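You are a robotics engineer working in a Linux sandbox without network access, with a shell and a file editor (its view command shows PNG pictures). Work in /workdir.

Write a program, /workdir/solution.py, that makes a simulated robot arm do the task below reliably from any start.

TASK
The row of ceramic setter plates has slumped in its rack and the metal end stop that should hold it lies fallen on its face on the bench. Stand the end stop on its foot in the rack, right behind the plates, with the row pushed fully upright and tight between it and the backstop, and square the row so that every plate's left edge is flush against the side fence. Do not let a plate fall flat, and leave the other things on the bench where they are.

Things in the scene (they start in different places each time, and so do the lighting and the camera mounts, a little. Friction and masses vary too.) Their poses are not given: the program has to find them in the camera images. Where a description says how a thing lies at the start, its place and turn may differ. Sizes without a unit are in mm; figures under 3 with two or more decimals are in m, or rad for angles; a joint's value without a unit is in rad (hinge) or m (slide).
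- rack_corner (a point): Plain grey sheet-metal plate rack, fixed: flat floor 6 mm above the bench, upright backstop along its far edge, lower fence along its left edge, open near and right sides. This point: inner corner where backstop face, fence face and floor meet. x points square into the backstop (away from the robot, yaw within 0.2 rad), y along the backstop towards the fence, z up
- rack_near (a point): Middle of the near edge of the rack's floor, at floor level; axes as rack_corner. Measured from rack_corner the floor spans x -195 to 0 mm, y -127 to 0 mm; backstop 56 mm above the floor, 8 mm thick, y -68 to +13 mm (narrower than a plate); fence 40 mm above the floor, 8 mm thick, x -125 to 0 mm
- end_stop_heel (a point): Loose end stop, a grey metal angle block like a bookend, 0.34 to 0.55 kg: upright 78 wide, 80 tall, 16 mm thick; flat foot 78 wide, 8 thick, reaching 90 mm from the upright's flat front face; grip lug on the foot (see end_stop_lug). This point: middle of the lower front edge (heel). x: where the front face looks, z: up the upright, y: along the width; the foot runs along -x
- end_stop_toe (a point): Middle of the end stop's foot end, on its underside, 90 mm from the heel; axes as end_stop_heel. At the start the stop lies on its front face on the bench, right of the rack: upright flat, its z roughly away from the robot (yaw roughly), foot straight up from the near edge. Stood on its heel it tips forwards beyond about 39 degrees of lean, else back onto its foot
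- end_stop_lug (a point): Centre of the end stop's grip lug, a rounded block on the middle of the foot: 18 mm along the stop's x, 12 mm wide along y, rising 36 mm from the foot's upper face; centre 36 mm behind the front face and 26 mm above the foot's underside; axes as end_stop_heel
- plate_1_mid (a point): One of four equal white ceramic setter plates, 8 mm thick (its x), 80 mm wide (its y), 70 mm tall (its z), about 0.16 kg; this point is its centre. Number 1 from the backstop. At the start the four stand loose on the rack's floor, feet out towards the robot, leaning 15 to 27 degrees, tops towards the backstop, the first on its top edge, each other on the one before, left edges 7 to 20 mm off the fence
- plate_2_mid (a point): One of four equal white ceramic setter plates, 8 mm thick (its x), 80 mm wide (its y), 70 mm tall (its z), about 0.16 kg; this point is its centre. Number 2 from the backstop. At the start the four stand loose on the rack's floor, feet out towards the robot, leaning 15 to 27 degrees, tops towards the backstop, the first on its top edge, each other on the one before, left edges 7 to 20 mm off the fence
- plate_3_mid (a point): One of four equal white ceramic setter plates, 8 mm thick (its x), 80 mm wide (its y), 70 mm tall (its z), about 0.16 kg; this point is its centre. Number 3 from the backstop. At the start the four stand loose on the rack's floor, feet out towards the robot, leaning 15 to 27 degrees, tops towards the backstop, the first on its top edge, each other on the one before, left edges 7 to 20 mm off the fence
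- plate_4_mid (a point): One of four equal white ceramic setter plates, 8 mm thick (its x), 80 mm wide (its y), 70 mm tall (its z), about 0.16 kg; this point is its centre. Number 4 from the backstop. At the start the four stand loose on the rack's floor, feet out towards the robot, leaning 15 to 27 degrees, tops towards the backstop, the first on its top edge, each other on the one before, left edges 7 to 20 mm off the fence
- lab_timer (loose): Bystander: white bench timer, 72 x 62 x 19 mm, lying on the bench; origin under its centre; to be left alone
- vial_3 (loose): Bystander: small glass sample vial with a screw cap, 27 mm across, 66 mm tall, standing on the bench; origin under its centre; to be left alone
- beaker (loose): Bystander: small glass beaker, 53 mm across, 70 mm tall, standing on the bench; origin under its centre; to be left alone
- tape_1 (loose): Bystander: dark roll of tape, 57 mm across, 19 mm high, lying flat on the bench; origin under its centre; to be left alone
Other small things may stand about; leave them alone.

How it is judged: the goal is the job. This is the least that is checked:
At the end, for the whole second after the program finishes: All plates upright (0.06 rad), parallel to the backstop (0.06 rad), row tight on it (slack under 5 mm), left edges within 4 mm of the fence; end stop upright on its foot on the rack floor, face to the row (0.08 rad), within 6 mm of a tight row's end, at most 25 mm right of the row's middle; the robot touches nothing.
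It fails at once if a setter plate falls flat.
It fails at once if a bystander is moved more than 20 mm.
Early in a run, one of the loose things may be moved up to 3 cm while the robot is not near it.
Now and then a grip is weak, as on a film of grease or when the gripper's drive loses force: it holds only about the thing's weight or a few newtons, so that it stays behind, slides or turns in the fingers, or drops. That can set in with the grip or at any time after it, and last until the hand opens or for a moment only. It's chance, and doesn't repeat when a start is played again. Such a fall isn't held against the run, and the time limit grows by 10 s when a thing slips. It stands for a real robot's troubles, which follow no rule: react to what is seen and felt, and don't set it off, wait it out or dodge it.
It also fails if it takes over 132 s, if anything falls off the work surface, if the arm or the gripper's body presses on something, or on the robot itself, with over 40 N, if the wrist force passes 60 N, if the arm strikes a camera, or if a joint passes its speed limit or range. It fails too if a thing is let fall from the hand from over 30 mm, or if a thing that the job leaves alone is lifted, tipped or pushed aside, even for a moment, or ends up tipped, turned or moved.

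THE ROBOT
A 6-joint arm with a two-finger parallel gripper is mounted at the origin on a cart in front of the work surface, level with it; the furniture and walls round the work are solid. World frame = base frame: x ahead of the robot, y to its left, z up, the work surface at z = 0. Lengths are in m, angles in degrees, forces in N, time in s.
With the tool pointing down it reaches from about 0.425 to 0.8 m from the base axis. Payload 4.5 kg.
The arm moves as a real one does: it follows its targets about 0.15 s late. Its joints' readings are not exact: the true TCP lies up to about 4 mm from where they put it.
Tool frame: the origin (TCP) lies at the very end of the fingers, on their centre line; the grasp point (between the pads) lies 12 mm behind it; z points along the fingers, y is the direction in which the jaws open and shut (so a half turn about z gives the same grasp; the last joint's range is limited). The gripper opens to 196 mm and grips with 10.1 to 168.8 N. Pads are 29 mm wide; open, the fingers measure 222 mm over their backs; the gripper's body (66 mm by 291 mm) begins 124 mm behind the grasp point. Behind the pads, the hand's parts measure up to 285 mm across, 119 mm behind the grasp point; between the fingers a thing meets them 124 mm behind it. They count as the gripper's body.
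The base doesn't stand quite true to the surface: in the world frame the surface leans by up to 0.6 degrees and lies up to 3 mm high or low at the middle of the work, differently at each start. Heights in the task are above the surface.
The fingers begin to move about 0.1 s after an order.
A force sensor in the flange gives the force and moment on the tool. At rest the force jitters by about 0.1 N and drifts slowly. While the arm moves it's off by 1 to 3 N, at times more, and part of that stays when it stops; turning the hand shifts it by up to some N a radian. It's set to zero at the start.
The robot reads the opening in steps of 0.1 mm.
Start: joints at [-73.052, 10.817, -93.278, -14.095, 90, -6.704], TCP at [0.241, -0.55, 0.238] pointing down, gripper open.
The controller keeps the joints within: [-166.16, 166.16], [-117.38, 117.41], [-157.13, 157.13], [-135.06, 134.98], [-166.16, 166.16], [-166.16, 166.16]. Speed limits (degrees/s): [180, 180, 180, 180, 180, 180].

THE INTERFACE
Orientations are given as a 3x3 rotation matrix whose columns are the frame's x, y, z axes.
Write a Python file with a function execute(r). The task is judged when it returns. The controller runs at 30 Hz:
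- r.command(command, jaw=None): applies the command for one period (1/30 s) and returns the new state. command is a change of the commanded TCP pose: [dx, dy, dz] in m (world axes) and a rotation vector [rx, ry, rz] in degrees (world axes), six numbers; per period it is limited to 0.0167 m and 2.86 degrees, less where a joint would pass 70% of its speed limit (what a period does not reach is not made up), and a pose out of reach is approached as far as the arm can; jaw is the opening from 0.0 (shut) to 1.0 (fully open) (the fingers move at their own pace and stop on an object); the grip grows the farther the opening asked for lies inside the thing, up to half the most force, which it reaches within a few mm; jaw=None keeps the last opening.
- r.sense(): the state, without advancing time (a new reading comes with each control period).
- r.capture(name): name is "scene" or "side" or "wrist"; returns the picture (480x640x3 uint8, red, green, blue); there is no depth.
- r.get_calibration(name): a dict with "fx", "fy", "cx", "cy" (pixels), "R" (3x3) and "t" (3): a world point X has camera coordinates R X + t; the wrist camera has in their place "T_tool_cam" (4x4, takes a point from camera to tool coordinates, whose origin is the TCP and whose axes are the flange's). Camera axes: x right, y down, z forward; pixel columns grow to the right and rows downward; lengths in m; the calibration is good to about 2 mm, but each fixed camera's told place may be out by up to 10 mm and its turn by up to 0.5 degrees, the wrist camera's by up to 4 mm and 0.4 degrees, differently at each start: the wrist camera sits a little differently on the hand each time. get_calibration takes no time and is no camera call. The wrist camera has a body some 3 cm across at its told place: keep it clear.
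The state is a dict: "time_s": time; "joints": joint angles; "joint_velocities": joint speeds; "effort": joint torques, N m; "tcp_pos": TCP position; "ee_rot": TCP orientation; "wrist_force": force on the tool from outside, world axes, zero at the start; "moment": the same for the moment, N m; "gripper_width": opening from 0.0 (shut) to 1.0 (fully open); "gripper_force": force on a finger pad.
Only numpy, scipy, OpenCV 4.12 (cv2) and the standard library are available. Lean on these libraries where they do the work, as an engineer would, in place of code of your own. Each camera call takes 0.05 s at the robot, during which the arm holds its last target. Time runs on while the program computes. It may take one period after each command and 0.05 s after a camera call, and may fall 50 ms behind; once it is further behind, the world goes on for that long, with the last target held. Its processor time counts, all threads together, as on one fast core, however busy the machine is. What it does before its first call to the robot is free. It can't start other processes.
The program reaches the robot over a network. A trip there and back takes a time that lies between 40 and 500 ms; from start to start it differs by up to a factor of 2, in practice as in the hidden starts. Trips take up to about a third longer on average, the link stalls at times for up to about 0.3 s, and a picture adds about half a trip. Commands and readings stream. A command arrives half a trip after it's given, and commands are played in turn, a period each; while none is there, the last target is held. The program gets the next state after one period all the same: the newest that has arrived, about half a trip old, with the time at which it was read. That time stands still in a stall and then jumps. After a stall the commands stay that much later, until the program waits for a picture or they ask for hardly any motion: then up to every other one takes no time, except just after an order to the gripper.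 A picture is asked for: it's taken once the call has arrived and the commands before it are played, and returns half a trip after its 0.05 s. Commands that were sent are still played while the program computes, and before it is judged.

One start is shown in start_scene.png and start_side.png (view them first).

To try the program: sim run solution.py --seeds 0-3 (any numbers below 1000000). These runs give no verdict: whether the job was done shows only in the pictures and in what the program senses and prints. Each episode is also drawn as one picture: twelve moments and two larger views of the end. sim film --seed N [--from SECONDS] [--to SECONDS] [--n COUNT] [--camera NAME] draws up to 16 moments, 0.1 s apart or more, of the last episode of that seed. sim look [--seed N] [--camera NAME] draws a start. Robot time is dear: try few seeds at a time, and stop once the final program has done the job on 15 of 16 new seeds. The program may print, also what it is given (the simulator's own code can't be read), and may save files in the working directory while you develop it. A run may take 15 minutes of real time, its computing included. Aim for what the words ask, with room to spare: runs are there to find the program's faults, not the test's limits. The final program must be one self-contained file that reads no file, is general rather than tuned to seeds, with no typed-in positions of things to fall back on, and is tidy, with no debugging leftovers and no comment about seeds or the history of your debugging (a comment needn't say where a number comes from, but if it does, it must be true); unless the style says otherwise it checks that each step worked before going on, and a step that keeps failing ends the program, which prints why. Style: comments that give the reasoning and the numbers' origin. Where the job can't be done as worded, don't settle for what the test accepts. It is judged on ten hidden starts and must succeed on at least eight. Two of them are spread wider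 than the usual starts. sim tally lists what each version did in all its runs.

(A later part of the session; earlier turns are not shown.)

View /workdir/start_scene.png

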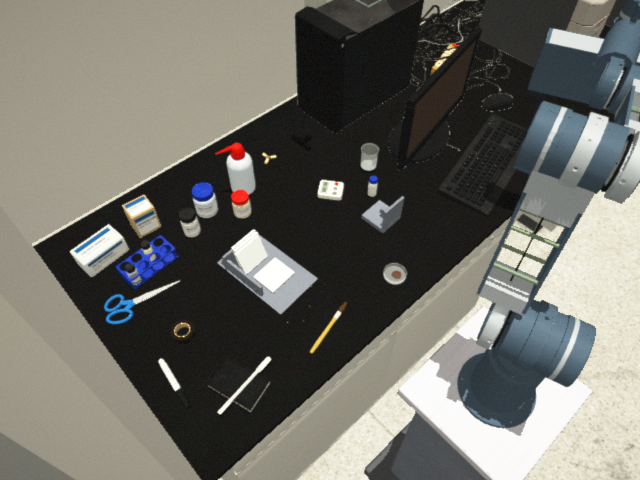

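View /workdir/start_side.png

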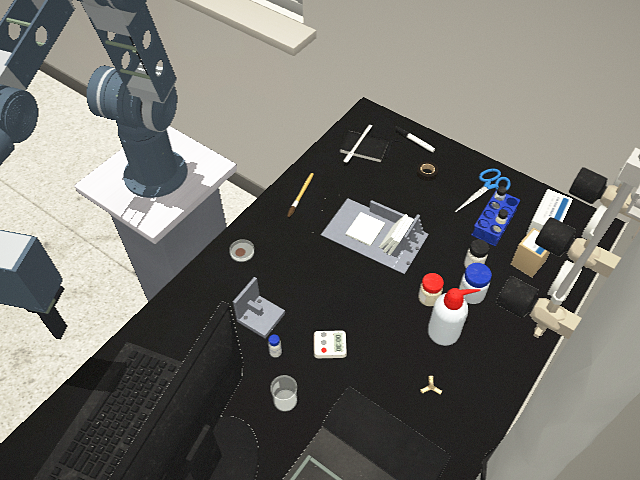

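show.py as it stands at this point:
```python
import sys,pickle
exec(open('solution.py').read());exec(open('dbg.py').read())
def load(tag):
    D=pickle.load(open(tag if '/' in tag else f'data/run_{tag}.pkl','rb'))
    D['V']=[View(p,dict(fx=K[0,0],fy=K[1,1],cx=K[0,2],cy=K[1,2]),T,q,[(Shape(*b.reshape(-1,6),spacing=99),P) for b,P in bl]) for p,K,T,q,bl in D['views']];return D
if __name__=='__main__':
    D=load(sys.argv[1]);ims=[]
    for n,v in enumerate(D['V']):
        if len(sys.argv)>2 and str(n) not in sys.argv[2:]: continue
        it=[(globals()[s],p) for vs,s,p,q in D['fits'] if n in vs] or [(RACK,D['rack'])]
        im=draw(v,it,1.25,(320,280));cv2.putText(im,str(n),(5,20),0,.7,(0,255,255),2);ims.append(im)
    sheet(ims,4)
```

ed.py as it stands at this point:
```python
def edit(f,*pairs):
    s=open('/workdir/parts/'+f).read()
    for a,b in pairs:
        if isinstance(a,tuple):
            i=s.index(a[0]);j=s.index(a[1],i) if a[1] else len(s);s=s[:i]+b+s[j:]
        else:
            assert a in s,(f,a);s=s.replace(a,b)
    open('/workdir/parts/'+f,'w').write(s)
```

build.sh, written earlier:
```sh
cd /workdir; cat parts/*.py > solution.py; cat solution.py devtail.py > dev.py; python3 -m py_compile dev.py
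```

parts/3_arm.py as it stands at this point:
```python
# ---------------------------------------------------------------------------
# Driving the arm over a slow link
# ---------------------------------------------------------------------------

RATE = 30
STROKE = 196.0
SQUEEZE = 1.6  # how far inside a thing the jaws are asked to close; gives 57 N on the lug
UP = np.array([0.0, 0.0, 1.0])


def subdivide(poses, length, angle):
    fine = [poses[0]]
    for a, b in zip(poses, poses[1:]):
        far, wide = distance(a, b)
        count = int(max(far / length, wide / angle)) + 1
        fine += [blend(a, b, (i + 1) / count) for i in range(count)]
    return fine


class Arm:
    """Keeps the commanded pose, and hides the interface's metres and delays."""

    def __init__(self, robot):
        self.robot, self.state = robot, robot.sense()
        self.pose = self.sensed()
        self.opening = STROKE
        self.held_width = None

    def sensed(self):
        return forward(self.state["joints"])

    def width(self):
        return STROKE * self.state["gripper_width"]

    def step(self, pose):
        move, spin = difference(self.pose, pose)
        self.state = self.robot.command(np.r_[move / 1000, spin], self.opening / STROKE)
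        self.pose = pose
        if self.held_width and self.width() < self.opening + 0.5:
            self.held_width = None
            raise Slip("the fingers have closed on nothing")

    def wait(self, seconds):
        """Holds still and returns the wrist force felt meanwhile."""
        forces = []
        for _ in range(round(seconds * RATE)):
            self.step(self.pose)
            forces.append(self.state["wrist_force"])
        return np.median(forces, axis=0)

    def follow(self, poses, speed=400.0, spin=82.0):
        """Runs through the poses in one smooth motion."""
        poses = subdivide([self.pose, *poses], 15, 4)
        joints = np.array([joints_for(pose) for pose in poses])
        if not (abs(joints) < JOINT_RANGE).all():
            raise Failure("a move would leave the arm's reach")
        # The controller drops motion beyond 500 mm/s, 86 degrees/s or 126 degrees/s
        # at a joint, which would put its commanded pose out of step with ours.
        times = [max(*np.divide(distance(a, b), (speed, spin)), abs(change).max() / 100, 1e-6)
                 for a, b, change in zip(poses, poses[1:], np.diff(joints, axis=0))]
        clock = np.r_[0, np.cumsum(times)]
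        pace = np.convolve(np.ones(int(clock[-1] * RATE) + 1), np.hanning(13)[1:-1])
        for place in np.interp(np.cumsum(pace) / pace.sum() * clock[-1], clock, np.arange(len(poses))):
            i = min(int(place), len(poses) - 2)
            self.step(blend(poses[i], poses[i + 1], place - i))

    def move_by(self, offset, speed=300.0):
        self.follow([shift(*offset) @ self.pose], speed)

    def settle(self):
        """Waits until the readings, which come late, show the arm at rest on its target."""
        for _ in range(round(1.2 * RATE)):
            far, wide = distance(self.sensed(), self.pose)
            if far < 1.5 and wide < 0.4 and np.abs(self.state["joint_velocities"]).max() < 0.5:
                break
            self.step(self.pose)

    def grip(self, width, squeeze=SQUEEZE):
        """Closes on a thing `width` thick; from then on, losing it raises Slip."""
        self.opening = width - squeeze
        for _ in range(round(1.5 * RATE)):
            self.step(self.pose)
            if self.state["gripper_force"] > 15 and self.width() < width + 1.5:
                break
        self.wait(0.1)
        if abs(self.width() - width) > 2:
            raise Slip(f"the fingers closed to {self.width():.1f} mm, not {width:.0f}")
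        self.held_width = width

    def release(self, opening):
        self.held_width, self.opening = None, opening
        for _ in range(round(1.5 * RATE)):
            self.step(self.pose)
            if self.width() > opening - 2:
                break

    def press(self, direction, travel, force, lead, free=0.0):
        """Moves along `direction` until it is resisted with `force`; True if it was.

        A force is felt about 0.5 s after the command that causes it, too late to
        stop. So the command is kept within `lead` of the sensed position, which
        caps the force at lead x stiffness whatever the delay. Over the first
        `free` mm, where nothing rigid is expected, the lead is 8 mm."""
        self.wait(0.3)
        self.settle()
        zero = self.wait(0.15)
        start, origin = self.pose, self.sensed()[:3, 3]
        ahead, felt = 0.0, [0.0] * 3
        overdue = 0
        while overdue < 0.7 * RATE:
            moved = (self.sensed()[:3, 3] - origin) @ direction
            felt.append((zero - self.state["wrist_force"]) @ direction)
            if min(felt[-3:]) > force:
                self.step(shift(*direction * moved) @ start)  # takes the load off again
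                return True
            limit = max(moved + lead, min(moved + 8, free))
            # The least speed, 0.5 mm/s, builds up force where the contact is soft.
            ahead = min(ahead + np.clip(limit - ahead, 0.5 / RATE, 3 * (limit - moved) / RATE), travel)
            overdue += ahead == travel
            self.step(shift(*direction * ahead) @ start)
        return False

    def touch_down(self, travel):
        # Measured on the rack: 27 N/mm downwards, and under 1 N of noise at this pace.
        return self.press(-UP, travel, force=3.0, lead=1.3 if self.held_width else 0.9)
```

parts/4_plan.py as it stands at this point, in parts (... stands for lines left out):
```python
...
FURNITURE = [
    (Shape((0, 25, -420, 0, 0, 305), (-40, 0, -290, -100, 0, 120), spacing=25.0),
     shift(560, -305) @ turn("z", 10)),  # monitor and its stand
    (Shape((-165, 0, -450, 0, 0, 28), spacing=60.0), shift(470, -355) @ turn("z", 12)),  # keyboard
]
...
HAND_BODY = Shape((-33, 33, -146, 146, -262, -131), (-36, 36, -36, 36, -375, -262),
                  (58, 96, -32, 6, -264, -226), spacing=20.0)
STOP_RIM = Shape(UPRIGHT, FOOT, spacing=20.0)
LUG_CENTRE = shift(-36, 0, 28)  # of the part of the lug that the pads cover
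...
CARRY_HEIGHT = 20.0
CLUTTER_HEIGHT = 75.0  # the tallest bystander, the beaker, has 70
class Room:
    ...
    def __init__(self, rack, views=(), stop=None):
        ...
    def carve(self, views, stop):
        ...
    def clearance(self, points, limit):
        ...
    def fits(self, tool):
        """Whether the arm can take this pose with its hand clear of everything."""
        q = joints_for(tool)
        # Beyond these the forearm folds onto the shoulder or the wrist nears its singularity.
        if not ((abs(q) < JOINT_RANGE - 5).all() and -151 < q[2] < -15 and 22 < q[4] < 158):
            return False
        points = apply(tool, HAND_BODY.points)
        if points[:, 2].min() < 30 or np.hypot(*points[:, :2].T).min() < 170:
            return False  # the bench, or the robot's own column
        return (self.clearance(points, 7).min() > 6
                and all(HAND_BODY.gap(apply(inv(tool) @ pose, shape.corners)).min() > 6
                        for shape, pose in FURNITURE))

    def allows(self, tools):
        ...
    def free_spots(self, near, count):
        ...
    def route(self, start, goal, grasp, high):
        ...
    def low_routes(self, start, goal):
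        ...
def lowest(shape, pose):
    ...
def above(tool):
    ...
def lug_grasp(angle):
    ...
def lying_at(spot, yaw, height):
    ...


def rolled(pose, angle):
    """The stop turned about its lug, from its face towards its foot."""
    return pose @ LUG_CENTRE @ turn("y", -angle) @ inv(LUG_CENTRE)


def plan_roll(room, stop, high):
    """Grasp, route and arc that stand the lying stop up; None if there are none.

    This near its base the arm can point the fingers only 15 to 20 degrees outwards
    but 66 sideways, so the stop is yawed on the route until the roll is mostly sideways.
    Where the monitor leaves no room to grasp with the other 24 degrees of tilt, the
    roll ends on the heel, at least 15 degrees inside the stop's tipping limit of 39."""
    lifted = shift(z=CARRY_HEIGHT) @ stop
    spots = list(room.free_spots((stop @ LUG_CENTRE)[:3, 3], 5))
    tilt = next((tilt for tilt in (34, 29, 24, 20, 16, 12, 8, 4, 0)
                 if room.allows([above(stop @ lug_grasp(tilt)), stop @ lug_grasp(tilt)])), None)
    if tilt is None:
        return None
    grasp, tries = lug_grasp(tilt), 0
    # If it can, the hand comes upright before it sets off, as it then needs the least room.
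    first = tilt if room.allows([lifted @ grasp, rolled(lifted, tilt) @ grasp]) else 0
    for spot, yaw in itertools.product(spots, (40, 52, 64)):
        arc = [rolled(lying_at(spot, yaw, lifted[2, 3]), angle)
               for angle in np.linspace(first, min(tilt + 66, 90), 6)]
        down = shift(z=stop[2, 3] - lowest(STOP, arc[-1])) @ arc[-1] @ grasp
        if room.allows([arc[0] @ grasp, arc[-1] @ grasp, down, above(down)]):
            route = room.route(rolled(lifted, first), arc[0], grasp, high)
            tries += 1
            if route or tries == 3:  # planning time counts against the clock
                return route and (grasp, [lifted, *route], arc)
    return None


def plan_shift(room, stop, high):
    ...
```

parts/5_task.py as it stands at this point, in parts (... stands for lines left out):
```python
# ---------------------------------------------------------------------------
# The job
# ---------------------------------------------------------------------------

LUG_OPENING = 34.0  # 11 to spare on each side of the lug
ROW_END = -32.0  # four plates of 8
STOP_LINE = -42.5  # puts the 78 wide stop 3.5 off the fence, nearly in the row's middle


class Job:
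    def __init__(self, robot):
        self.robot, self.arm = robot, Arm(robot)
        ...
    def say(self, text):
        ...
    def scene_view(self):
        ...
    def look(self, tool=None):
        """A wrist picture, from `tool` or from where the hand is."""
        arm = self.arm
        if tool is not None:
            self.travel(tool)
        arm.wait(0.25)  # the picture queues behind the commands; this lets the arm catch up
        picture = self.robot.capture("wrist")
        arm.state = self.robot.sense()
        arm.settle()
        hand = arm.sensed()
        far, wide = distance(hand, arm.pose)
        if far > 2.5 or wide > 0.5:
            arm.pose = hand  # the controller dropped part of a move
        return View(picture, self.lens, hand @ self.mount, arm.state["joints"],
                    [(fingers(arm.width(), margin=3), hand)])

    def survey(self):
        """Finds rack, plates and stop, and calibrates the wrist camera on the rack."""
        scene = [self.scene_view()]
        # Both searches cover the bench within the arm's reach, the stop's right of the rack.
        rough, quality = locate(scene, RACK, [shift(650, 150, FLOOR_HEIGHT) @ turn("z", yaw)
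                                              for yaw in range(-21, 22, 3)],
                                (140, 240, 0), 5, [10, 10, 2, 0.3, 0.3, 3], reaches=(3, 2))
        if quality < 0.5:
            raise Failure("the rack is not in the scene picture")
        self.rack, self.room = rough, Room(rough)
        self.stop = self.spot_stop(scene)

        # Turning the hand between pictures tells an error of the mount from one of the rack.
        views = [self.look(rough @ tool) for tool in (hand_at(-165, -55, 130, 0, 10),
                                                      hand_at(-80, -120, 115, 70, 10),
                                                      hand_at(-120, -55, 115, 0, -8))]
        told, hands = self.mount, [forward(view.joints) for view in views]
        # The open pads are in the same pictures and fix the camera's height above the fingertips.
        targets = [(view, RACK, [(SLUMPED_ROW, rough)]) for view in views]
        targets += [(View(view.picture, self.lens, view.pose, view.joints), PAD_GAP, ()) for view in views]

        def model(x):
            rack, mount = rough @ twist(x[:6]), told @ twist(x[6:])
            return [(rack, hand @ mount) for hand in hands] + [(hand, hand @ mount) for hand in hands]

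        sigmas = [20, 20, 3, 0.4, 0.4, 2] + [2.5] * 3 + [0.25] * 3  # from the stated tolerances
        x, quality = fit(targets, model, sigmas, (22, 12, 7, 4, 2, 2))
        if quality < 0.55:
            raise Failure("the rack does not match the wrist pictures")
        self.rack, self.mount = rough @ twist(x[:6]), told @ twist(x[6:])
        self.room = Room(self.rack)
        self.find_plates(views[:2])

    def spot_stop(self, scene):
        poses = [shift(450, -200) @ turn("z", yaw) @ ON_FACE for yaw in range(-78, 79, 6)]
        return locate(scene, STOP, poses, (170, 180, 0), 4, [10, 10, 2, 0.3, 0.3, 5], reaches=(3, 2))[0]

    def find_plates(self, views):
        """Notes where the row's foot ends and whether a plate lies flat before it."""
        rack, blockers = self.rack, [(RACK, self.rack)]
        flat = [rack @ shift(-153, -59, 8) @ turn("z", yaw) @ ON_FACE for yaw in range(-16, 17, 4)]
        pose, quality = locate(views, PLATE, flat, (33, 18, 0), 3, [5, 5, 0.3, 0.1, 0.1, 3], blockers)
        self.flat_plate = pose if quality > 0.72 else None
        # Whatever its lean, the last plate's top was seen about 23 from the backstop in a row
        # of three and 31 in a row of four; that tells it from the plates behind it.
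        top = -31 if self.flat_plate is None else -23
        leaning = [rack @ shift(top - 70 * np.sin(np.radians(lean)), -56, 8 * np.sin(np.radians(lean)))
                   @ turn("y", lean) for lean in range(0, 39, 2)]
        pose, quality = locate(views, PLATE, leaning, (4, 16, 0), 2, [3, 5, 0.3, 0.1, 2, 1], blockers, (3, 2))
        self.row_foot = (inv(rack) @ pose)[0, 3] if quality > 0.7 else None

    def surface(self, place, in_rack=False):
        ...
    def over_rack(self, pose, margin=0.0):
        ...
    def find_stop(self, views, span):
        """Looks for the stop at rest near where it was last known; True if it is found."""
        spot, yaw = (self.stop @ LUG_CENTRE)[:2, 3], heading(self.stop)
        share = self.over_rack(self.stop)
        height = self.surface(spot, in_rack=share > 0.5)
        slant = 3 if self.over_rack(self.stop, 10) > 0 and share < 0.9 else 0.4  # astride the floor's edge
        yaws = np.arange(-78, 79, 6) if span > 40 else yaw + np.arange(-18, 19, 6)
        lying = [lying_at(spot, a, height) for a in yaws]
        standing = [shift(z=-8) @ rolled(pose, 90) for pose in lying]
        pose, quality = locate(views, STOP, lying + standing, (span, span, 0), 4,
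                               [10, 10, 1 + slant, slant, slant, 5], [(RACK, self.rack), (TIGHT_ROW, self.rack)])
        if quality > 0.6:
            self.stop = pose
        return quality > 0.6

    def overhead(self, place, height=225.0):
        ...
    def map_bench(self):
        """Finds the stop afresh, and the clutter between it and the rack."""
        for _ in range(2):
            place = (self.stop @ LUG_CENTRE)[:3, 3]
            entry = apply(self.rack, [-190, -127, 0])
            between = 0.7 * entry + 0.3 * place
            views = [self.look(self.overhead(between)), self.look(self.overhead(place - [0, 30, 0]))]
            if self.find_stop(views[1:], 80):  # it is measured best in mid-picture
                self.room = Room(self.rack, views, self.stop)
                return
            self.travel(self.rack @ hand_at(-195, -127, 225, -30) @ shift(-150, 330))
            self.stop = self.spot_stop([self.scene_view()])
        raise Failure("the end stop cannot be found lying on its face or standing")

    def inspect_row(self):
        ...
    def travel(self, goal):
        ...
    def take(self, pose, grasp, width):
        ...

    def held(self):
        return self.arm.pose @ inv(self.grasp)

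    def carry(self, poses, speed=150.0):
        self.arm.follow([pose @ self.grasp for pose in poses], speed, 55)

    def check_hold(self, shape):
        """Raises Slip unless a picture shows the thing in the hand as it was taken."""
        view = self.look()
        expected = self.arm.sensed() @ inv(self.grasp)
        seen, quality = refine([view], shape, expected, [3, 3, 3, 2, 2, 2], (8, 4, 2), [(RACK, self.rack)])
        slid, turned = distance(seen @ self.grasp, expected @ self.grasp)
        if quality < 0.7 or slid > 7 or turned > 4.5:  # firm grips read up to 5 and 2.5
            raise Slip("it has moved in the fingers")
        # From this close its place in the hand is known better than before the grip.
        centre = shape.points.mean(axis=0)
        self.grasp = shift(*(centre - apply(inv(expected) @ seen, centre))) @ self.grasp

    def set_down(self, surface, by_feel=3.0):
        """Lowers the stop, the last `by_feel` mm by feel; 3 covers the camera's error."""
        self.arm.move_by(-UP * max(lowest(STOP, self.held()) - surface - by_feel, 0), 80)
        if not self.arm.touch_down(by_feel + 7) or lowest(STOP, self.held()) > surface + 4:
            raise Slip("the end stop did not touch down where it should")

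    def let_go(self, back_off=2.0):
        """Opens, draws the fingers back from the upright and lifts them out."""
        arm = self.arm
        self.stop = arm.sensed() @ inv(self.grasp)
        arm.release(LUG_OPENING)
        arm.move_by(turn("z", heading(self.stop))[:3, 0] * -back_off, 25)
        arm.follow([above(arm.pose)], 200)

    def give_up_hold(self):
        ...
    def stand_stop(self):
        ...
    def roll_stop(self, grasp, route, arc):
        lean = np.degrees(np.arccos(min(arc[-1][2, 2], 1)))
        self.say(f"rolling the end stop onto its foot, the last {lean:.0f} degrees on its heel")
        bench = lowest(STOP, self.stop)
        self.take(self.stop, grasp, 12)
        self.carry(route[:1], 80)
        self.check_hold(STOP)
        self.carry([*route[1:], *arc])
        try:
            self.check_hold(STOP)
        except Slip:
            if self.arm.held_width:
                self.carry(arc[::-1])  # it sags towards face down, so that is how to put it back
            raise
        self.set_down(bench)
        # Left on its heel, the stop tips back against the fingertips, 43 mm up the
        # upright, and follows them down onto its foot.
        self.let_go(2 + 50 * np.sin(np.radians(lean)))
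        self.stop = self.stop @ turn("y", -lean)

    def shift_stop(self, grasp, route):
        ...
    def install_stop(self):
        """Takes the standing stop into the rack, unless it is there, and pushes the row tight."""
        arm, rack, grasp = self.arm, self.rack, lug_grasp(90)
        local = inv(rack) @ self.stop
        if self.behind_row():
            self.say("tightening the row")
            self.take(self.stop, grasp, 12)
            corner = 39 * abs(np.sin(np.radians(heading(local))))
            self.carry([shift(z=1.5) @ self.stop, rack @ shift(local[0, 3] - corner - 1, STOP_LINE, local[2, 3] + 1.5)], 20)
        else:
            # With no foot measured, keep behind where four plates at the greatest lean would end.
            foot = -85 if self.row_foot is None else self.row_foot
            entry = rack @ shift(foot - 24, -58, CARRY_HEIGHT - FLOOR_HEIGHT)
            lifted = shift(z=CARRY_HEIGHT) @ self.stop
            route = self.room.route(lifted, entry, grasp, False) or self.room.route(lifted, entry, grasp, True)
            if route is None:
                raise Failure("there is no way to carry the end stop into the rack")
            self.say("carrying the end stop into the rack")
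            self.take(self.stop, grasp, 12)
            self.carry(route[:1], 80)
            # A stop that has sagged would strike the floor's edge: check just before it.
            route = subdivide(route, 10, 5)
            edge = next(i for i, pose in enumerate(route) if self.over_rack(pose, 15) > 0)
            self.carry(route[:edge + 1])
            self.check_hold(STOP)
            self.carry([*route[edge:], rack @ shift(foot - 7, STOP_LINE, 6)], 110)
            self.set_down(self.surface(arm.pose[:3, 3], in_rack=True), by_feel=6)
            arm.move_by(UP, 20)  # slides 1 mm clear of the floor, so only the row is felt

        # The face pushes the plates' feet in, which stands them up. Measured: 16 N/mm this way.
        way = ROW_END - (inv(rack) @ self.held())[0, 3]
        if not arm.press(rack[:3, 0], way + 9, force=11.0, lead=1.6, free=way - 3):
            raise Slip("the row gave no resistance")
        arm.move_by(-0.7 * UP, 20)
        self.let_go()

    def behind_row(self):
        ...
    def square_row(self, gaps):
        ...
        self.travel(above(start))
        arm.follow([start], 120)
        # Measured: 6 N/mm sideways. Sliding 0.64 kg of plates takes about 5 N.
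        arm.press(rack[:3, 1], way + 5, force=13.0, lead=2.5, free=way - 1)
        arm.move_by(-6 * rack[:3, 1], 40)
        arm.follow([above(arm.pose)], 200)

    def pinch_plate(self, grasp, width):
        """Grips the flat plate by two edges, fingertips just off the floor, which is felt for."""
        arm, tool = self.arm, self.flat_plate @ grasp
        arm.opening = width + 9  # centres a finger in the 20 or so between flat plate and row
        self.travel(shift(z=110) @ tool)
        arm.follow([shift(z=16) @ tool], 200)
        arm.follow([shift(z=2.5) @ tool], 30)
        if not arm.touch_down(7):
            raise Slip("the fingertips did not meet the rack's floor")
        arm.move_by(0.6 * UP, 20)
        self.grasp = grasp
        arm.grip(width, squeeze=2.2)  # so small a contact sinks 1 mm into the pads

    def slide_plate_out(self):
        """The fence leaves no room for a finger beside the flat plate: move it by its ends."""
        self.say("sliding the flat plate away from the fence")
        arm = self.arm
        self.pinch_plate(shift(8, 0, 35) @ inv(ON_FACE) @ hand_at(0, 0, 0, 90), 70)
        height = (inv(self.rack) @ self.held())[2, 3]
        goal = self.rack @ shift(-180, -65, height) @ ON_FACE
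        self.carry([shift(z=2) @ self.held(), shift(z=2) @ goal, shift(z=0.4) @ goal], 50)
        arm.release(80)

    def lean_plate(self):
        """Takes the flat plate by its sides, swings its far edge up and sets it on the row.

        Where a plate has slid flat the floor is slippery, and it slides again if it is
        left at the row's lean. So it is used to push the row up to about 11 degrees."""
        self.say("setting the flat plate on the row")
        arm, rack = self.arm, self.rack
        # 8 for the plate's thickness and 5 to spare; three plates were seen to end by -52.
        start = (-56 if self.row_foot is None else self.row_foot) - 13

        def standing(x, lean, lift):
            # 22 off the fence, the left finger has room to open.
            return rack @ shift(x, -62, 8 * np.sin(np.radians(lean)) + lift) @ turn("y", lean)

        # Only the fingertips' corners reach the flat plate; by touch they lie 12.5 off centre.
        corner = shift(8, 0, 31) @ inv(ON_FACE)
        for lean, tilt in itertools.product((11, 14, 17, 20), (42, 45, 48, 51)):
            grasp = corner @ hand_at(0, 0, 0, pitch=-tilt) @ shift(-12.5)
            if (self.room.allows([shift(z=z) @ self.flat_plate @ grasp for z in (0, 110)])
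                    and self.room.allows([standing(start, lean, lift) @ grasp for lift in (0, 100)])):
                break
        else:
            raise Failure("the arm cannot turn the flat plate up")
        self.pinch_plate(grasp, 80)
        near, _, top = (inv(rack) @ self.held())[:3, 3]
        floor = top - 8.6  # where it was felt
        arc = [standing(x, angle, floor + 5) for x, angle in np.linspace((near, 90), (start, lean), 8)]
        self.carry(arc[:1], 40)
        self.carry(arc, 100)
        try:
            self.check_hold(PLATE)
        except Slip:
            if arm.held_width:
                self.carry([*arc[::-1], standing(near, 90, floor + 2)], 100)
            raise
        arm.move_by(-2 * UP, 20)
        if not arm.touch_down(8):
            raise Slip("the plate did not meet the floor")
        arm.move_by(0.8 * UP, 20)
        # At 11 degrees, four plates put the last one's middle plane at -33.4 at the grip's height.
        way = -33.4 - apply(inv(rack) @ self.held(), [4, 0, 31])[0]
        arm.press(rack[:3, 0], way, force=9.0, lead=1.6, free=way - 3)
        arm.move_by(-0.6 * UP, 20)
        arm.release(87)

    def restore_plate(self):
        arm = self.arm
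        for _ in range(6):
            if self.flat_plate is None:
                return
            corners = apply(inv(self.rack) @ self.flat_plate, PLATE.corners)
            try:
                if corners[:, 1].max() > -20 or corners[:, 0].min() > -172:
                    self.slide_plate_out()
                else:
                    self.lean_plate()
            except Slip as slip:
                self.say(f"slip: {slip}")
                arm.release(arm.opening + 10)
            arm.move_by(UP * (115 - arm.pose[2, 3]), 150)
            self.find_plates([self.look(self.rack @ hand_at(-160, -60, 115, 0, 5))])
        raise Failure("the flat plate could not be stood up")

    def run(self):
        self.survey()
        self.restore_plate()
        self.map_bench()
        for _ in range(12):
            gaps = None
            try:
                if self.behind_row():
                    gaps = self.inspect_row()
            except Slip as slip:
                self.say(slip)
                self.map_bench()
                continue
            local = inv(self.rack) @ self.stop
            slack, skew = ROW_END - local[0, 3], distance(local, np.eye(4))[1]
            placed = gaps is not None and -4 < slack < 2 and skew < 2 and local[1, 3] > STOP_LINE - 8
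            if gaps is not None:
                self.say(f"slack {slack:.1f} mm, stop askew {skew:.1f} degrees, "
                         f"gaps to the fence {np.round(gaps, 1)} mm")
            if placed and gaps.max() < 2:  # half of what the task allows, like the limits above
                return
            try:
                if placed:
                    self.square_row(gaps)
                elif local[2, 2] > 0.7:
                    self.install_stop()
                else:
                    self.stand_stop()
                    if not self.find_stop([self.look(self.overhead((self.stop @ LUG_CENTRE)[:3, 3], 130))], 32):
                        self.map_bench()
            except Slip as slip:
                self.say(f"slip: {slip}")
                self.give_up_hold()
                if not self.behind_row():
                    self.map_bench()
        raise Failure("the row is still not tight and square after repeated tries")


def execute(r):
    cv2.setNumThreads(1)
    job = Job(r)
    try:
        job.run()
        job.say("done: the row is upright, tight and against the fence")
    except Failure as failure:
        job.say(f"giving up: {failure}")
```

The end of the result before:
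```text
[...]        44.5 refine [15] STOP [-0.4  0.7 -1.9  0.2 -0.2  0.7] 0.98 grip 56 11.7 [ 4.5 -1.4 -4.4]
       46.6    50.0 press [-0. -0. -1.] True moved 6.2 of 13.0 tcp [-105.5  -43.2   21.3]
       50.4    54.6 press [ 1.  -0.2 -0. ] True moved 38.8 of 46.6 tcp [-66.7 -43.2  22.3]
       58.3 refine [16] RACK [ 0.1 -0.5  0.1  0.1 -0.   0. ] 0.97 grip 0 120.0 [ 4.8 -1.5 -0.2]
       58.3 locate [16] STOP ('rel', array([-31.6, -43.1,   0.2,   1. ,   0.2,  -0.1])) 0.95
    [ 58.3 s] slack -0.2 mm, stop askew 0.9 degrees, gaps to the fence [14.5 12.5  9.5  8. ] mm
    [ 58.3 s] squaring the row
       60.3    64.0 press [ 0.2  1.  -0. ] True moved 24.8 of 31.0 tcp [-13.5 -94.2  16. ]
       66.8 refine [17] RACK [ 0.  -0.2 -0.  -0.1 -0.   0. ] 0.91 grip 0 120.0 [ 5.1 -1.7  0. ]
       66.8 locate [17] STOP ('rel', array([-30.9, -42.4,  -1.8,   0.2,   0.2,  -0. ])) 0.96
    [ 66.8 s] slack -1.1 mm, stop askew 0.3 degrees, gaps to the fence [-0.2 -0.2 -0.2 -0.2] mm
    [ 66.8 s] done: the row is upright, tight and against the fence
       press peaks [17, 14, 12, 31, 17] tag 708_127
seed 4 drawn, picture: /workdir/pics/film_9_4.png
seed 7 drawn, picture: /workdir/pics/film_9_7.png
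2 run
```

```bash
cd /workdir; sim tally; cat > rmap.py <<'E'
from show import *
D=load(sys.argv[1]);ims=[]
for ro,cl in D['routes'][-1:]:
    im=np.zeros((480,640,3),np.uint8)
    for x,y,z in cl[np.argsort(cl[:,2])]: cv2.circle(im,(int(240-y),int(760-x)),3,(0,int(60+z*2.5),int(z*3)),-1)
    for s,p in [(RACK,D['rack'])]+[(STOP,p) for ro,_ in D['routes'] for p in (ro or [])[::3]]:
        for x,y,z in apply(p,s.points): cv2.circle(im,(int(240-y),int(760-x)),1,(255,200,200),-1)
    ims.append(im)
ims+=[D['views'][int(n)][0][:,:,::-1] for n in sys.argv[2:]]
sheet(ims,3,'z1.png')
E
python3 rmap.py 660_137 10 11 9 16 17; python3 show.py 708_127 9 10 11 12 14 15 16 17; python3 - <<'E'
from show import *
D=load('708_127')
for p,o,s in D['log'][::3]:
    if 28.5<s['time_s']<32.5: print(s['time_s'],round(1000*s['tcp_pos'][2],1),round(196*s['gripper_width'],1),round(s['gripper_force']),s['wrist_force'].round(1),(s['ee_rot'].T@s['moment']).round(3))
E
```

View /workdir/z1.png

View /workdir/z.png

```text
version 1, probe.py: 2 runs, on seeds 0,7; peak wrist force 0 N, highest fall 0 mm, largest shift of a thing to be left alone 0 mm
version 2, probe.py: 1 runs, on seeds 7; peak wrist force 3 N, highest fall 0 mm, largest shift of a thing to be left alone 0 mm
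version 3, probe.py: 1 runs, on seeds 15; peak wrist force 37 N, highest fall 0 mm, largest shift of a thing to be left alone 0 mm
version 4, dev.py: 1 runs, on seeds 0; peak wrist force 27 N, highest fall 0 mm, largest shift of a thing to be left alone 0 mm
version 5, dev.py: 2 runs, on seeds 2,7; peak wrist force 24 N, highest fall 6 mm, largest shift of a thing to be left alone 0 mm
version 6, dev.py: 2 runs, on seeds 4,7; peak wrist force 35 N, highest fall 0 mm, largest shift of a thing to be left alone 0 mm
The program as it stands hasn't run.
28.625 39.7 34.0 0 [ 6.8  0.3 -0.4] [-0.13  0.2  -0.08]
28.725 30.3 34.0 0 [ 6.7 -0.8 -0.3] [-0.13  0.2  -0.08]
28.8167 26.7 34.0 0 [ 7.3  0.4 -1. ] [-0.14  0.19 -0.08]
28.8417 26.3 34.0 0 [ 6.8 -0.2 -0.3] [-0.14  0.2  -0.07]
29.0 25.7 27.9 0 [ 6.7 -0.3  0.3] [-0.15  0.2  -0.08]
29.1167 25.6 12.5 2 [4.6 2.  2.8] [ 0.8   0.07 -0.07]
29.1917 25.6 11.7 55 [6.  0.2 1.8] [ 0.09  0.13 -0.06]
29.2917 25.6 11.7 56 [6.  0.7 2.9] [ 0.2   0.09 -0.06]
29.35 25.6 11.7 56 [5.7 1.8 3.6] [ 0.38  0.31 -0.06]
29.5083 25.6 11.7 56 [5.9 3.1 5.5] [ 0.66  0.54 -0.06]
29.6083 25.6 11.7 56 [7.  2.6 5. ] [ 0.44  0.7  -0.06]
29.675 25.6 11.7 56 [7.4 2.7 4.3] [ 0.32  0.73 -0.06]
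29.8167 26.5 11.7 56 [ 7.2 -0.2 -5.6] [-0.09  0.17 -0.08]
29.9083 31.0 11.7 56 [ 6.8 -0.4 -5.3] [-0.11  0.14 -0.07]
30.0 37.2 11.7 56 [ 7.4 -0.8 -3.8] [-0.13  0.14 -0.08]
30.1 42.4 11.7 56 [ 6.3  0.1 -3.8] [-0.11  0.15 -0.08]
30.1917 44.5 11.7 56 [ 6.8 -0.1 -4.2] [-0.1   0.14 -0.08]
30.25 44.9 11.7 56 [ 6.8  0.3 -5.2] [-0.1   0.14 -0.08]
30.35 45.1 11.7 56 [ 6.  -0.7 -5.7] [-0.19 -0.06 -0.08]
30.5167 45.2 11.7 56 [ 6.1 -2.  -3.8] [-0.17 -0.01 -0.08]
30.625 45.6 11.7 56 [ 6.5 -1.1 -4.7] [-0.12  0.09 -0.08]
30.7167 46.0 11.7 56 [ 6.  -0.  -3.6] [-0.05  0.19 -0.07]
30.8 46.0 11.7 56 [ 6.7 -1.5 -2.1] [-0.11  0.08 -0.07]
30.9 46.0 11.7 56 [ 5.1 -2.1 -4.5] [-0.12  0.02 -0.08]
31.0 46.0 11.7 56 [ 4.9 -1.6 -5.7] [-0.15  0.01 -0.06]
31.075 45.9 11.7 56 [ 6.7 -0.8 -5.5] [-0.12  0.08 -0.07]
31.1667 45.9 11.7 56 [ 6.5 -1.1 -3.6] [-0.09  0.1  -0.07]
31.325 45.9 11.7 56 [ 5.2 -1.7 -4. ] [-0.07  0.11 -0.06]
31.425 45.8 11.7 56 [ 5.8 -1.  -5.6] [-0.07  0.11 -0.05]
31.5083 45.8 11.7 56 [ 4.1 -1.5 -3.7] [-0.07  0.1  -0.06]
31.625 45.7 11.7 56 [ 4.5 -1.9 -3.8] [-0.06  0.11 -0.05]
31.725 45.7 11.7 56 [ 4.2 -0.4 -4.5] [-0.03  0.14 -0.06]
31.7833 45.7 11.7 56 [ 4.8 -0.7 -4.9] [ 0.02  0.18 -0.07]
32.2833 44.9 11.7 56 [ 4.4 -2.1 -5. ] [-0.04  0.1  -0.05]
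32.4667 44.8 11.7 56 [ 4.2 -1.8 -4.9] [-0.05  0.09 -0.05]
```

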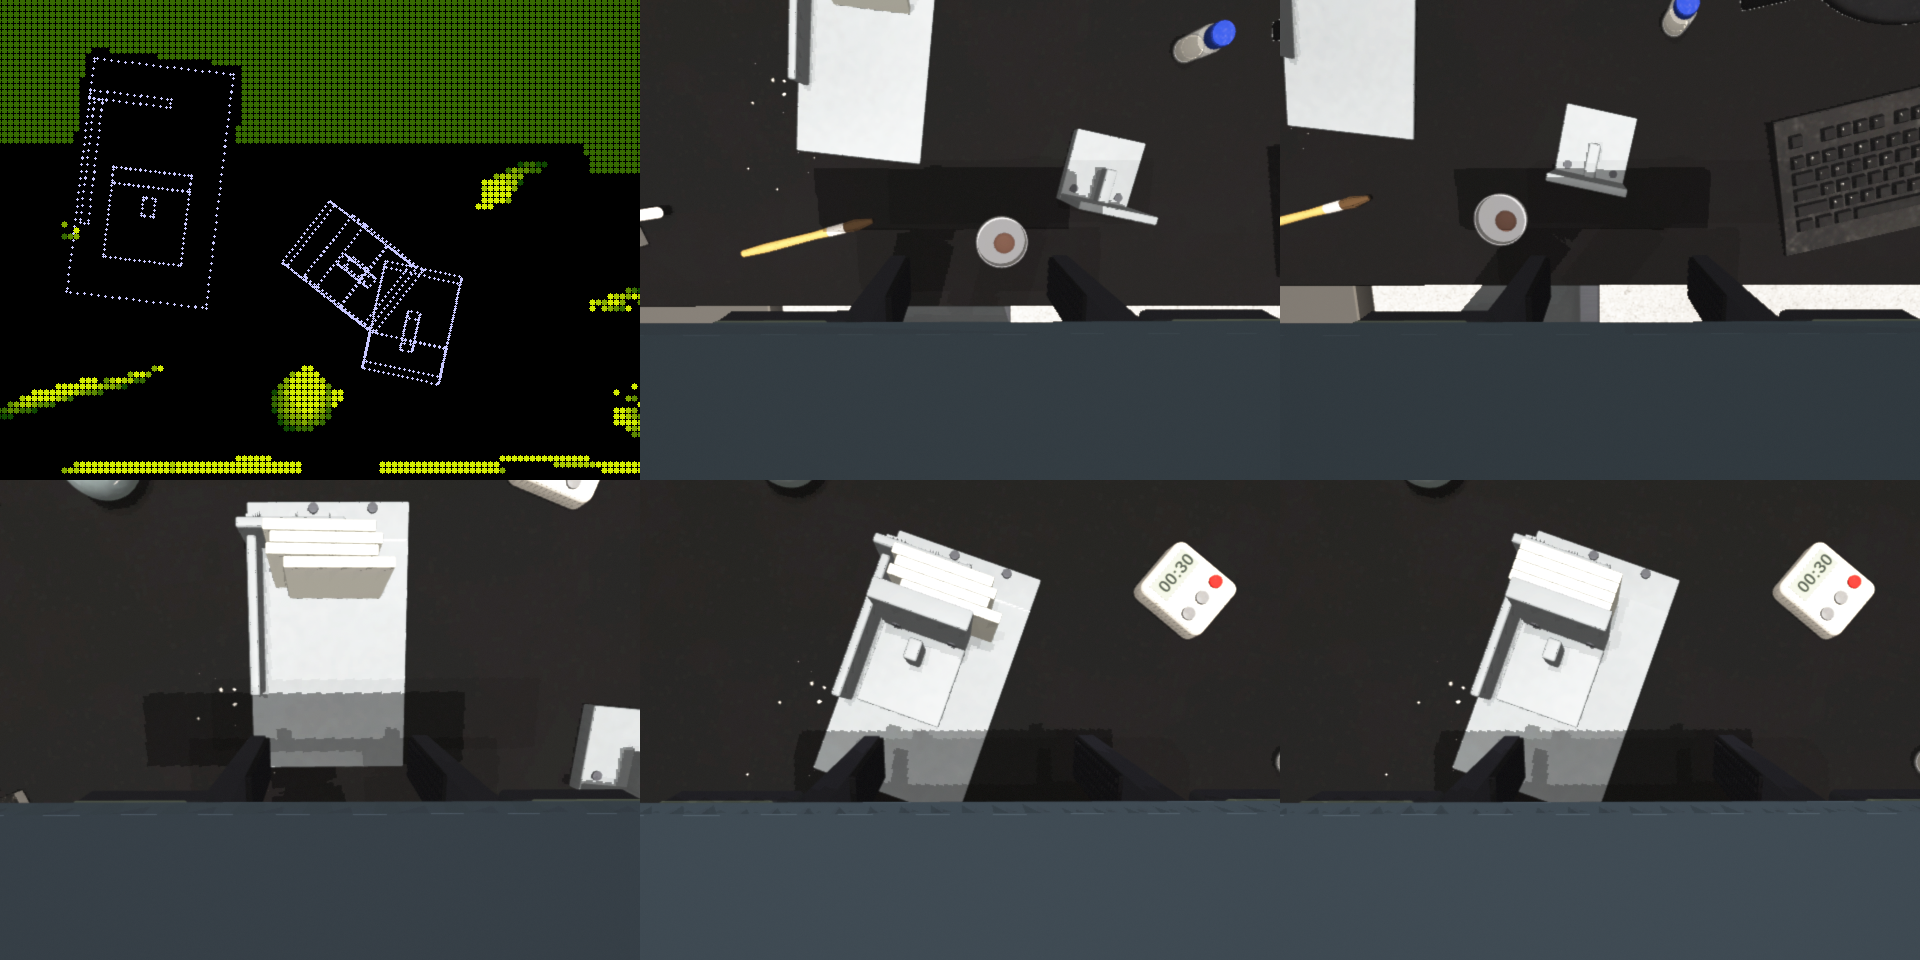

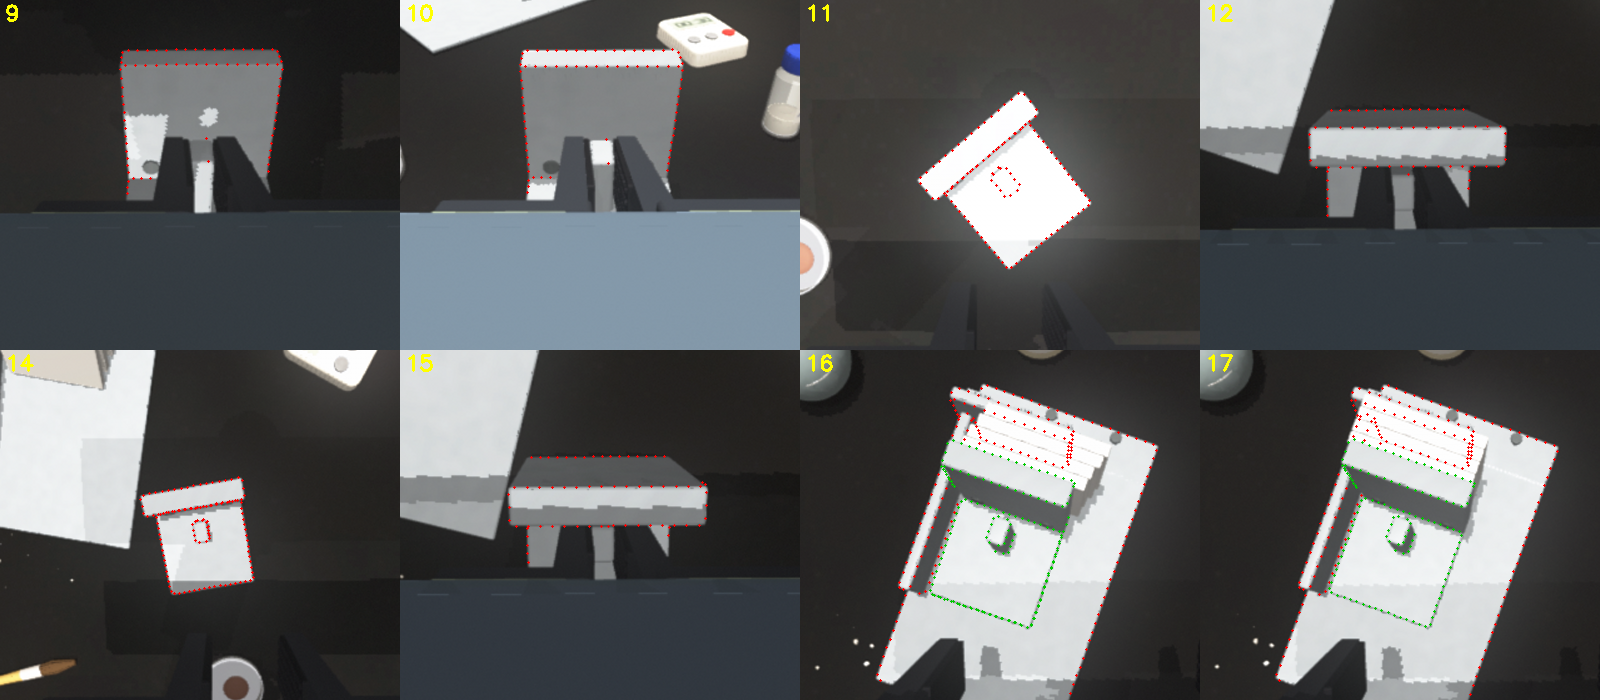

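```bash
cd /workdir; python3 - <<'E'
from ed import edit
edit('3_arm.py',
('''    def follow(self, poses, speed=400.0, spin=82.0):
        """Runs through the poses in one smooth motion."""
''','''    def follow(self, poses, speed=400.0, spin=82.0, guarded=False):
        """Runs through the poses in one smooth motion; if `guarded`, a knock raises Slip."""
'''),
('''        for place in np.interp(''','''        knocks = 0
        for place in np.interp('''),
('''place - i))
''','''place - i))
            # The stop's weight and the sensor's error in a turn were seen to reach 12 N together.
            knocks = knocks + 1 if np.linalg.norm(self.state["wrist_force"] - self.idle_force) > 20 else 0
            if guarded and knocks > 3:
                self.step(self.sensed())
                raise Slip("the load has struck something")
'''),
('''        self.held_width = None

    def sensed''','''        self.held_width = None
        self.idle_force = np.zeros(3)  # the drifting sensor's latest reading out of contact

    def sensed'''),
('lead=1.3 if self.held_width else 0.9)','lead=1.3 if self.held_width else 0.75)'),
('''at this pace.
''','''at this pace.
        # A thing held in the pads is about half as stiff as the bare fingertips.
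'''),
('''    def grip(self, width, squeeze=SQUEEZE):
        """Closes on a thing `width` thick; from then on, losing it raises Slip."""''','''    def grip(self, width, squeeze=1.6):
        """Closes on a thing `width` thick; from then on, losing it raises Slip.

        The jaws are asked to close `squeeze` inside it; 1.6 gives 57 N on the lug."""'''),
('SQUEEZE = 1.6  # how far inside a thing the jaws are asked to close; gives 57 N on the lug\n',''))
edit('4_plan.py',('''def plan_roll''','''def resting_at(spot, yaws, height):
    """The stop's poses at rest with its lug over `spot`: on its face and on its foot."""
    lying = [lying_at(spot, yaw, height) for yaw in yaws]
    return lying + [shift(*spot, height) @ turn("z", yaw) @ shift(-LUG_CENTRE[0, 3]) for yaw in yaws]


def plan_roll'''))
edit('5_task.py',
('''        arm.wait(0.25)  # the picture queues behind the commands; this lets the arm catch up
''','''        # The picture queues behind the commands; this lets the arm catch up with them.
        arm.wait(0.2 if tool is None else 0.4)
'''),
('''        hand = arm.sensed()
''','''        hand, arm.idle_force = arm.sensed(), np.array(arm.state["wrist_force"])
'''),
(('    def spot_stop','    def find_plates'),'''    def spot_stop(self, views):
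        """The stop's rough pose, searched for over all the bench in reach right of the rack."""
        poses = resting_at(STOP_AREA, range(-88, 89, 8), 0)
        return locate(views, STOP, poses, (170, 190, 0), 5, [10, 10, 2, 0.3, 0.3, 5], reaches=(3, 2))[0]

'''),
("        # Both searches cover the bench within the arm's reach, the stop's right of the rack.\n","        # The search covers the bench within the arm's reach, ahead and to the left.\n"),
('ROW_END = -32.0','STOP_AREA = (470.0, -190.0)  # middle of the part of the bench that is searched for the stop\nROW_END = -32.0'),
(('        yaws = np.arange(-78','        if quality > 0.6:'),'''        yaws = np.arange(-90, 91, 6) if span > 40 else yaw + np.arange(-18, 19, 6)
        pose, quality = locate(views, STOP, resting_at(spot, yaws, height), (span, span, 0), 4,
                               [10, 10, 1 + slant, slant, slant, 5], [(RACK, self.rack), (TIGHT_ROW, self.rack)])
'''),
(('            self.travel(self.rack @ hand_at(-195','        raise Failure("the end stop cannot be found'),'''            self.stop = self.spot_stop([self.look(self.overhead(STOP_AREA, 330))])
'''),
('pose in poses], speed, 55)','pose in poses], speed, 55, guarded=True)'),
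(('    def check_hold','    def set_down'),'''    def see_held(self, shape):
        """Pose of the held thing relative to where it should be, how far that is off, and how sure."""
        view = self.look()
        expected = self.arm.sensed() @ inv(self.grasp)
        seen, quality = refine([view], shape, expected, [3, 3, 3, 2, 2, 2], (8, 4, 2), [(RACK, self.rack)])
        return inv(expected) @ seen, *distance(seen @ self.grasp, expected @ self.grasp), quality

    def check_hold(self, shape):
        """Raises Slip unless a picture shows the thing in the hand as it was taken."""
        error, slid, turned, quality = self.see_held(shape)
        if quality < 0.7 or slid > 7 or turned > 4:  # firm grips read up to 5 and 2.5
            raise Slip("it has moved in the fingers")
        # From this close its place in the hand is known better than before the grip.
        centre = shape.points.mean(axis=0)
        self.grasp = shift(*(centre - apply(error, centre))) @ self.grasp

'''),
('''                self.carry(arc[::-1])  # it sags towards face down, so that is how to put it back
''','''                # It sags towards face down, so that is how to put it back.
                face_down = rolled(arc[-1], lean - 90)
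                self.carry(arc[::-1] + [face_down] * self.room.fits(above(face_down @ grasp)))
'''),
('shift(foot - 24, -58,','shift(min(foot - 24, -86), -58,'),
(('            self.carry(route[:edge + 1])','            arm.move_by(UP, 20)'),'''            if not self.over_rack(route[0]):
                self.carry(route[:edge + 1])
                self.check_hold(STOP)
            self.carry([*route[edge:], rack @ shift(foot - 7, STOP_LINE, CARRY_HEIGHT - FLOOR_HEIGHT)], 110)
            # Grey on grey, the stop may not show here. Unless it is seen in place, feel all the way.
            _, slid, turned, quality = self.see_held(STOP)
            sure = quality > 0.65 and slid < 2.5 and turned < 2.5
            self.set_down(self.surface(arm.pose[:3, 3], in_rack=True), 3 if sure else 15)
'''),
('force=11.0, lead=1.6, free=way - 3','force=9.0, lead=1.3, free=way - 3'),
('    def pinch_plate(self, grasp, width):','    def pinch_plate(self, grasp, width, spare):'),
('        arm.opening = width + 9  # centres a finger in the 20 or so between flat plate and row\n','        arm.opening = width + 2 * spare\n'),
('''        self.pinch_plate(shift(8, 0, 35) @ inv(ON_FACE) @ hand_at(0, 0, 0, 90), 70)
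''','''        gap = self.row_foot - apply(inv(self.rack) @ self.flat_plate, PLATE.corners)[:, 0].max()
        if gap < 15:
            raise Failure("no finger fits between the flat plate and the row")
        self.pinch_plate(shift(8, 0, 35) @ inv(ON_FACE) @ hand_at(0, 0, 0, 90), 70, min((gap - 12) / 2, 5))
'''),
('self.pinch_plate(grasp, 80)','self.pinch_plate(grasp, 80, 4.5)'),
('''        # 8 for the plate's thickness and 5 to spare; three plates were seen to end by -52.
        start = (-56 if self.row_foot is None else self.row_foot) - 13
''','''        start = self.row_foot - 13  # 8 for the plate's thickness and 5 to spare
'''),
('''        self.row_foot = (inv(rack) @ pose)[0, 3] if quality > 0.7 else None
''','''        # If the foot does not show, allow for more lean than the task's greatest.
        self.row_foot = (inv(rack) @ pose)[0, 3] if quality > 0.7 else top - 70 * np.sin(np.radians(27.5))
'''),
('''            # With no foot measured, keep behind where four plates at the greatest lean would end.
            foot = -85 if self.row_foot is None else self.row_foot
''','''            foot = self.row_foot
'''),
(('    def run(self):','def execute'),'''    def next_step(self):
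        """Does whatever the last pictures call for; True once nothing is left to do."""
        if self.behind_row():
            gaps = self.inspect_row()
            local = inv(self.rack) @ self.stop
            slack, skew = ROW_END - local[0, 3], distance(local, np.eye(4))[1]
            self.say(f"slack {slack:.1f} mm, stop askew {skew:.1f} degrees, "
                     f"gaps to the fence {np.round(gaps, 1)} mm")
            if slack < -5:
                raise Failure("the row is a plate short")
            # These limits are half of what the task allows or less, and twice the camera's scatter.
            if slack < 2.5 and skew < 2 and local[1, 3] > STOP_LINE - 8:
                if gaps.max() < 2:
                    return True
                return self.square_row(gaps)
        if self.stop[2, 2] > 0.7:
            return self.install_stop()
        self.stand_stop()
        view = self.look(self.overhead((self.stop @ LUG_CENTRE)[:3, 3], 130))
        if not self.find_stop([view], 32):
            self.map_bench()
        return False

    def run(self):
        self.survey()
        self.restore_plate()
        self.map_bench()
        for _ in range(12):  # without a mishap it takes four or five
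            try:
                if self.next_step():
                    return
            except Slip as slip:
                self.say(f"trying again: {slip}")
                had_hold = self.grasp is not None
                if had_hold:
                    self.give_up_hold()
                if not (had_hold and self.behind_row()):
                    self.map_bench()
        raise Failure("the row is still not tight and square after repeated tries")


'''),
('''        self.stop = arm.sensed() @ inv(self.grasp)
''','''        self.stop, self.grasp = arm.sensed() @ inv(self.grasp), None
'''),
('''                self.say(f"slip: {slip}")
                arm.release(arm.opening + 10)
''','''                self.say(f"trying again: {slip}")
                arm.release(arm.opening + 10)
            self.grasp = None
'''),
('allow for more lean than the task\'s greatest','allow for the greatest lean that the task names'),('np.radians(27.5)','np.radians(27)'))
edit('4_plan.py',('return (self.clearance(points, 7).min() > 6\n                and all(HAND_BODY.gap(apply(inv(tool) @ pose, shape.corners)).min() > 6\n                        for shape, pose in FURNITURE))','''if self.clearance(points, 7).min() < 6:
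            return False
        return all(HAND_BODY.gap(apply(inv(tool) @ pose, shape.corners)).min() > 6 for shape, pose in FURNITURE)'''))
E
sh build.sh
cat > t12.py <<'E'
# dry run of the motion logic against an ideal robot, over starts spread wider than those seen
from show import *
import collections,time
cells=np.mgrid[290:760:6,-400:330:6,5:75:13].reshape(3,-1).T
def cone(c,r,k): return np.hypot(*(cells[:,:2]-c).T)<r-k*np.maximum(cells[:,2]-18,0)
class A(Arm):
    def __init__(s): s.pose=forward([-73.052,10.817,-93.278,-14.095,90,-6.704]);s.opening=196;s.held_width=None;s.state=dict(time_s=0);s.worst=99
    def sensed(s): return s.pose
    def follow(s,poses,*a,**k):
        for p in subdivide([s.pose,*poses],15,4):
            if not (abs(joints_for(p))<JOINT_RANGE).all(): raise Failure('reach')
            s.worst=min(s.worst,*[sh.gap(apply(inv(P)@p,HAND_BODY.points)).min() for sh,P in FURNITURE])
        s.pose=poses[-1]
    def wait(s,t): pass
    def grip(s,*a,**k): pass
    def release(s,*a): pass
    def press(s,d,travel,force,lead,free=0): s.move_by(d*max(free,2.5));return True
class J(Job):
    def __init__(s): s.arm=A();s.steps=[]
    def say(s,t): s.steps.append(t.split()[0])
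    def see_held(s,sh): return np.eye(4),0,0,1
rng=np.random.default_rng(int(sys.argv[1]));C=collections.Counter()
for n in range(70):
    rack=shift(rng.uniform(575,740),rng.uniform(0,330),6)@turn('z',rng.uniform(-15,15))
    st=shift(rng.uniform(330,570),rng.uniform(-315,-100))@turn('z',rng.uniform(-70,70))@ON_FACE
    vial=rng.uniform((480,-270),(600,-120));m=cone((350,-65),36,.2)|cone(vial,17,0)|cone(rng.uniform((570,-200),(720,-100)),45,.3)
    P=apply(st,STOP.points)
    if STOP.gap(apply(inv(st),cells[m])).min()<12 or RACK.gap(apply(inv(rack),np.vstack([P,cells[m]]))).min()<15 or min(sh.gap(apply(inv(T),P)).min() for sh,T in FURNITURE)<5: continue
    j=J();j.rack=rack;j.room=Room(rack);j.stop=st;t=time.time();j.row_foot=-50
    try:
        for tool in (hand_at(-165,-55,130,0,10),hand_at(-80,-120,115,70,10),hand_at(-120,-55,115,0,-8)): j.travel(rack@tool)
        j.flat_plate=rack@shift(-140,-50,8)@ON_FACE
        for f in (j.slide_plate_out,j.lean_plate):
            f();j.arm.move_by(UP*(115-j.arm.pose[2,3]));j.travel(rack@hand_at(-160,-60,115,0,5));j.flat_plate=rack@shift(-180,-65,8)@ON_FACE
        j.steps=['map'];j.row_foot=-63
        place=(st@LUG_CENTRE)[:3,3];j.travel(j.overhead(.7*apply(rack,[-190,-127,0])+.3*place));j.travel(j.overhead(place-[0,30,0]))
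        j.room.clutter=cKDTree(cells[m])
        for k in range(3):
            j.stand_stop();j.travel(j.overhead((j.stop@LUG_CENTRE)[:3,3],130));j.stop=shift(z=-lowest(STOP,j.stop))@j.stop
            if j.stop[2,2]>.7: break
        j.install_stop();j.travel(rack@hand_at(-130,-120,110,20,14));j.square_row(np.array([20.]));j.travel(rack@hand_at(-130,-120,110,20,14))
        C[' '.join(j.steps)]+=1
        if j.arm.worst<3: print('close',j.arm.worst,j.steps)
    except Failure as e: C['fail']+=1;print(e,j.steps,six(rack)[[0,1,3]],six(st)[[0,1,3]],vial)
print(C)
E
for i in 1 2 3 4; do OMP_NUM_THREADS=1 python3 t12.py $i > o$i.txt 2>&1 & done; wait; cat o?.txt
```

```text
the hand has no clear way ['map', 'rolling', 'carrying'] [587.72 161.19  -8.62] [ 361.85 -206.2    39.91] [ 515.4  -154.68]
close 2.0875388363418175 ['map', 'rolling', 'carrying', 'squaring']
the arm cannot turn the flat plate up ['sliding', 'setting'] [731.28 317.37   4.39] [ 396.9  -162.06  -39.65] [ 518.65 -188.74]
Counter({'map rolling carrying squaring': 29, 'fail': 2})
the hand has no clear way ['map', 'rolling', 'carrying'] [582.82 212.61 -14.23] [ 350.6  -227.04  -53.09] [ 534.24 -142.34]
the arm cannot turn the flat plate up ['sliding', 'setting'] [728.32 218.72   7.75] [ 397.71 -148.2    23.71] [ 521.55 -195.56]
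Counter({'map rolling carrying squaring': 31, 'fail': 2, 'map moving rolling carrying squaring': 1})
the arm cannot turn the flat plate up ['sliding', 'setting'] [735.79 294.95  -8.43] [ 367.28 -209.14   10.38] [ 521.61 -181.28]
the arm cannot turn the flat plate up ['sliding', 'setting'] [696.07 309.15  14.41] [ 346.36 -228.59   52.14] [ 540.57 -217.58]
the arm cannot turn the flat plate up ['sliding', 'setting'] [719.5  275.22   6.2 ] [ 475.11 -302.55   53.3 ] [ 536.82 -167.02]
the arm cannot turn the flat plate up ['sliding', 'setting'] [730.22 214.22  13.93] [ 444.61 -202.38  -59.63] [ 524.4  -131.31]
Counter({'map rolling carrying squaring': 31, 'fail': 4, 'map moving rolling carrying squaring': 3})
the arm cannot turn the flat plate up ['sliding', 'setting'] [730.6  168.74  14.29] [ 349.4  -184.42  -17.29] [ 576.23 -243.82]
the arm cannot turn the flat plate up ['sliding', 'setting'] [730.17 305.1   -7.48] [ 391.44 -260.68   17.57] [ 503.33 -164.21]
the arm cannot turn the flat plate up ['sliding', 'setting'] [575.56 151.48   5.26] [ 378.02 -275.7   -19.09] [ 587.81 -180.07]
the hand has no clear way ['map', 'rolling', 'carrying'] [589.7  174.69 -12.62] [ 361.32 -174.7    34.98] [ 554.03 -202.53]
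the arm cannot turn the flat plate up ['sliding', 'setting'] [587.22 112.35  -9.03] [ 440.02 -185.03  -13.19] [ 574.32 -268.28]
Counter({'map rolling carrying squaring': 23, 'fail': 5})
```

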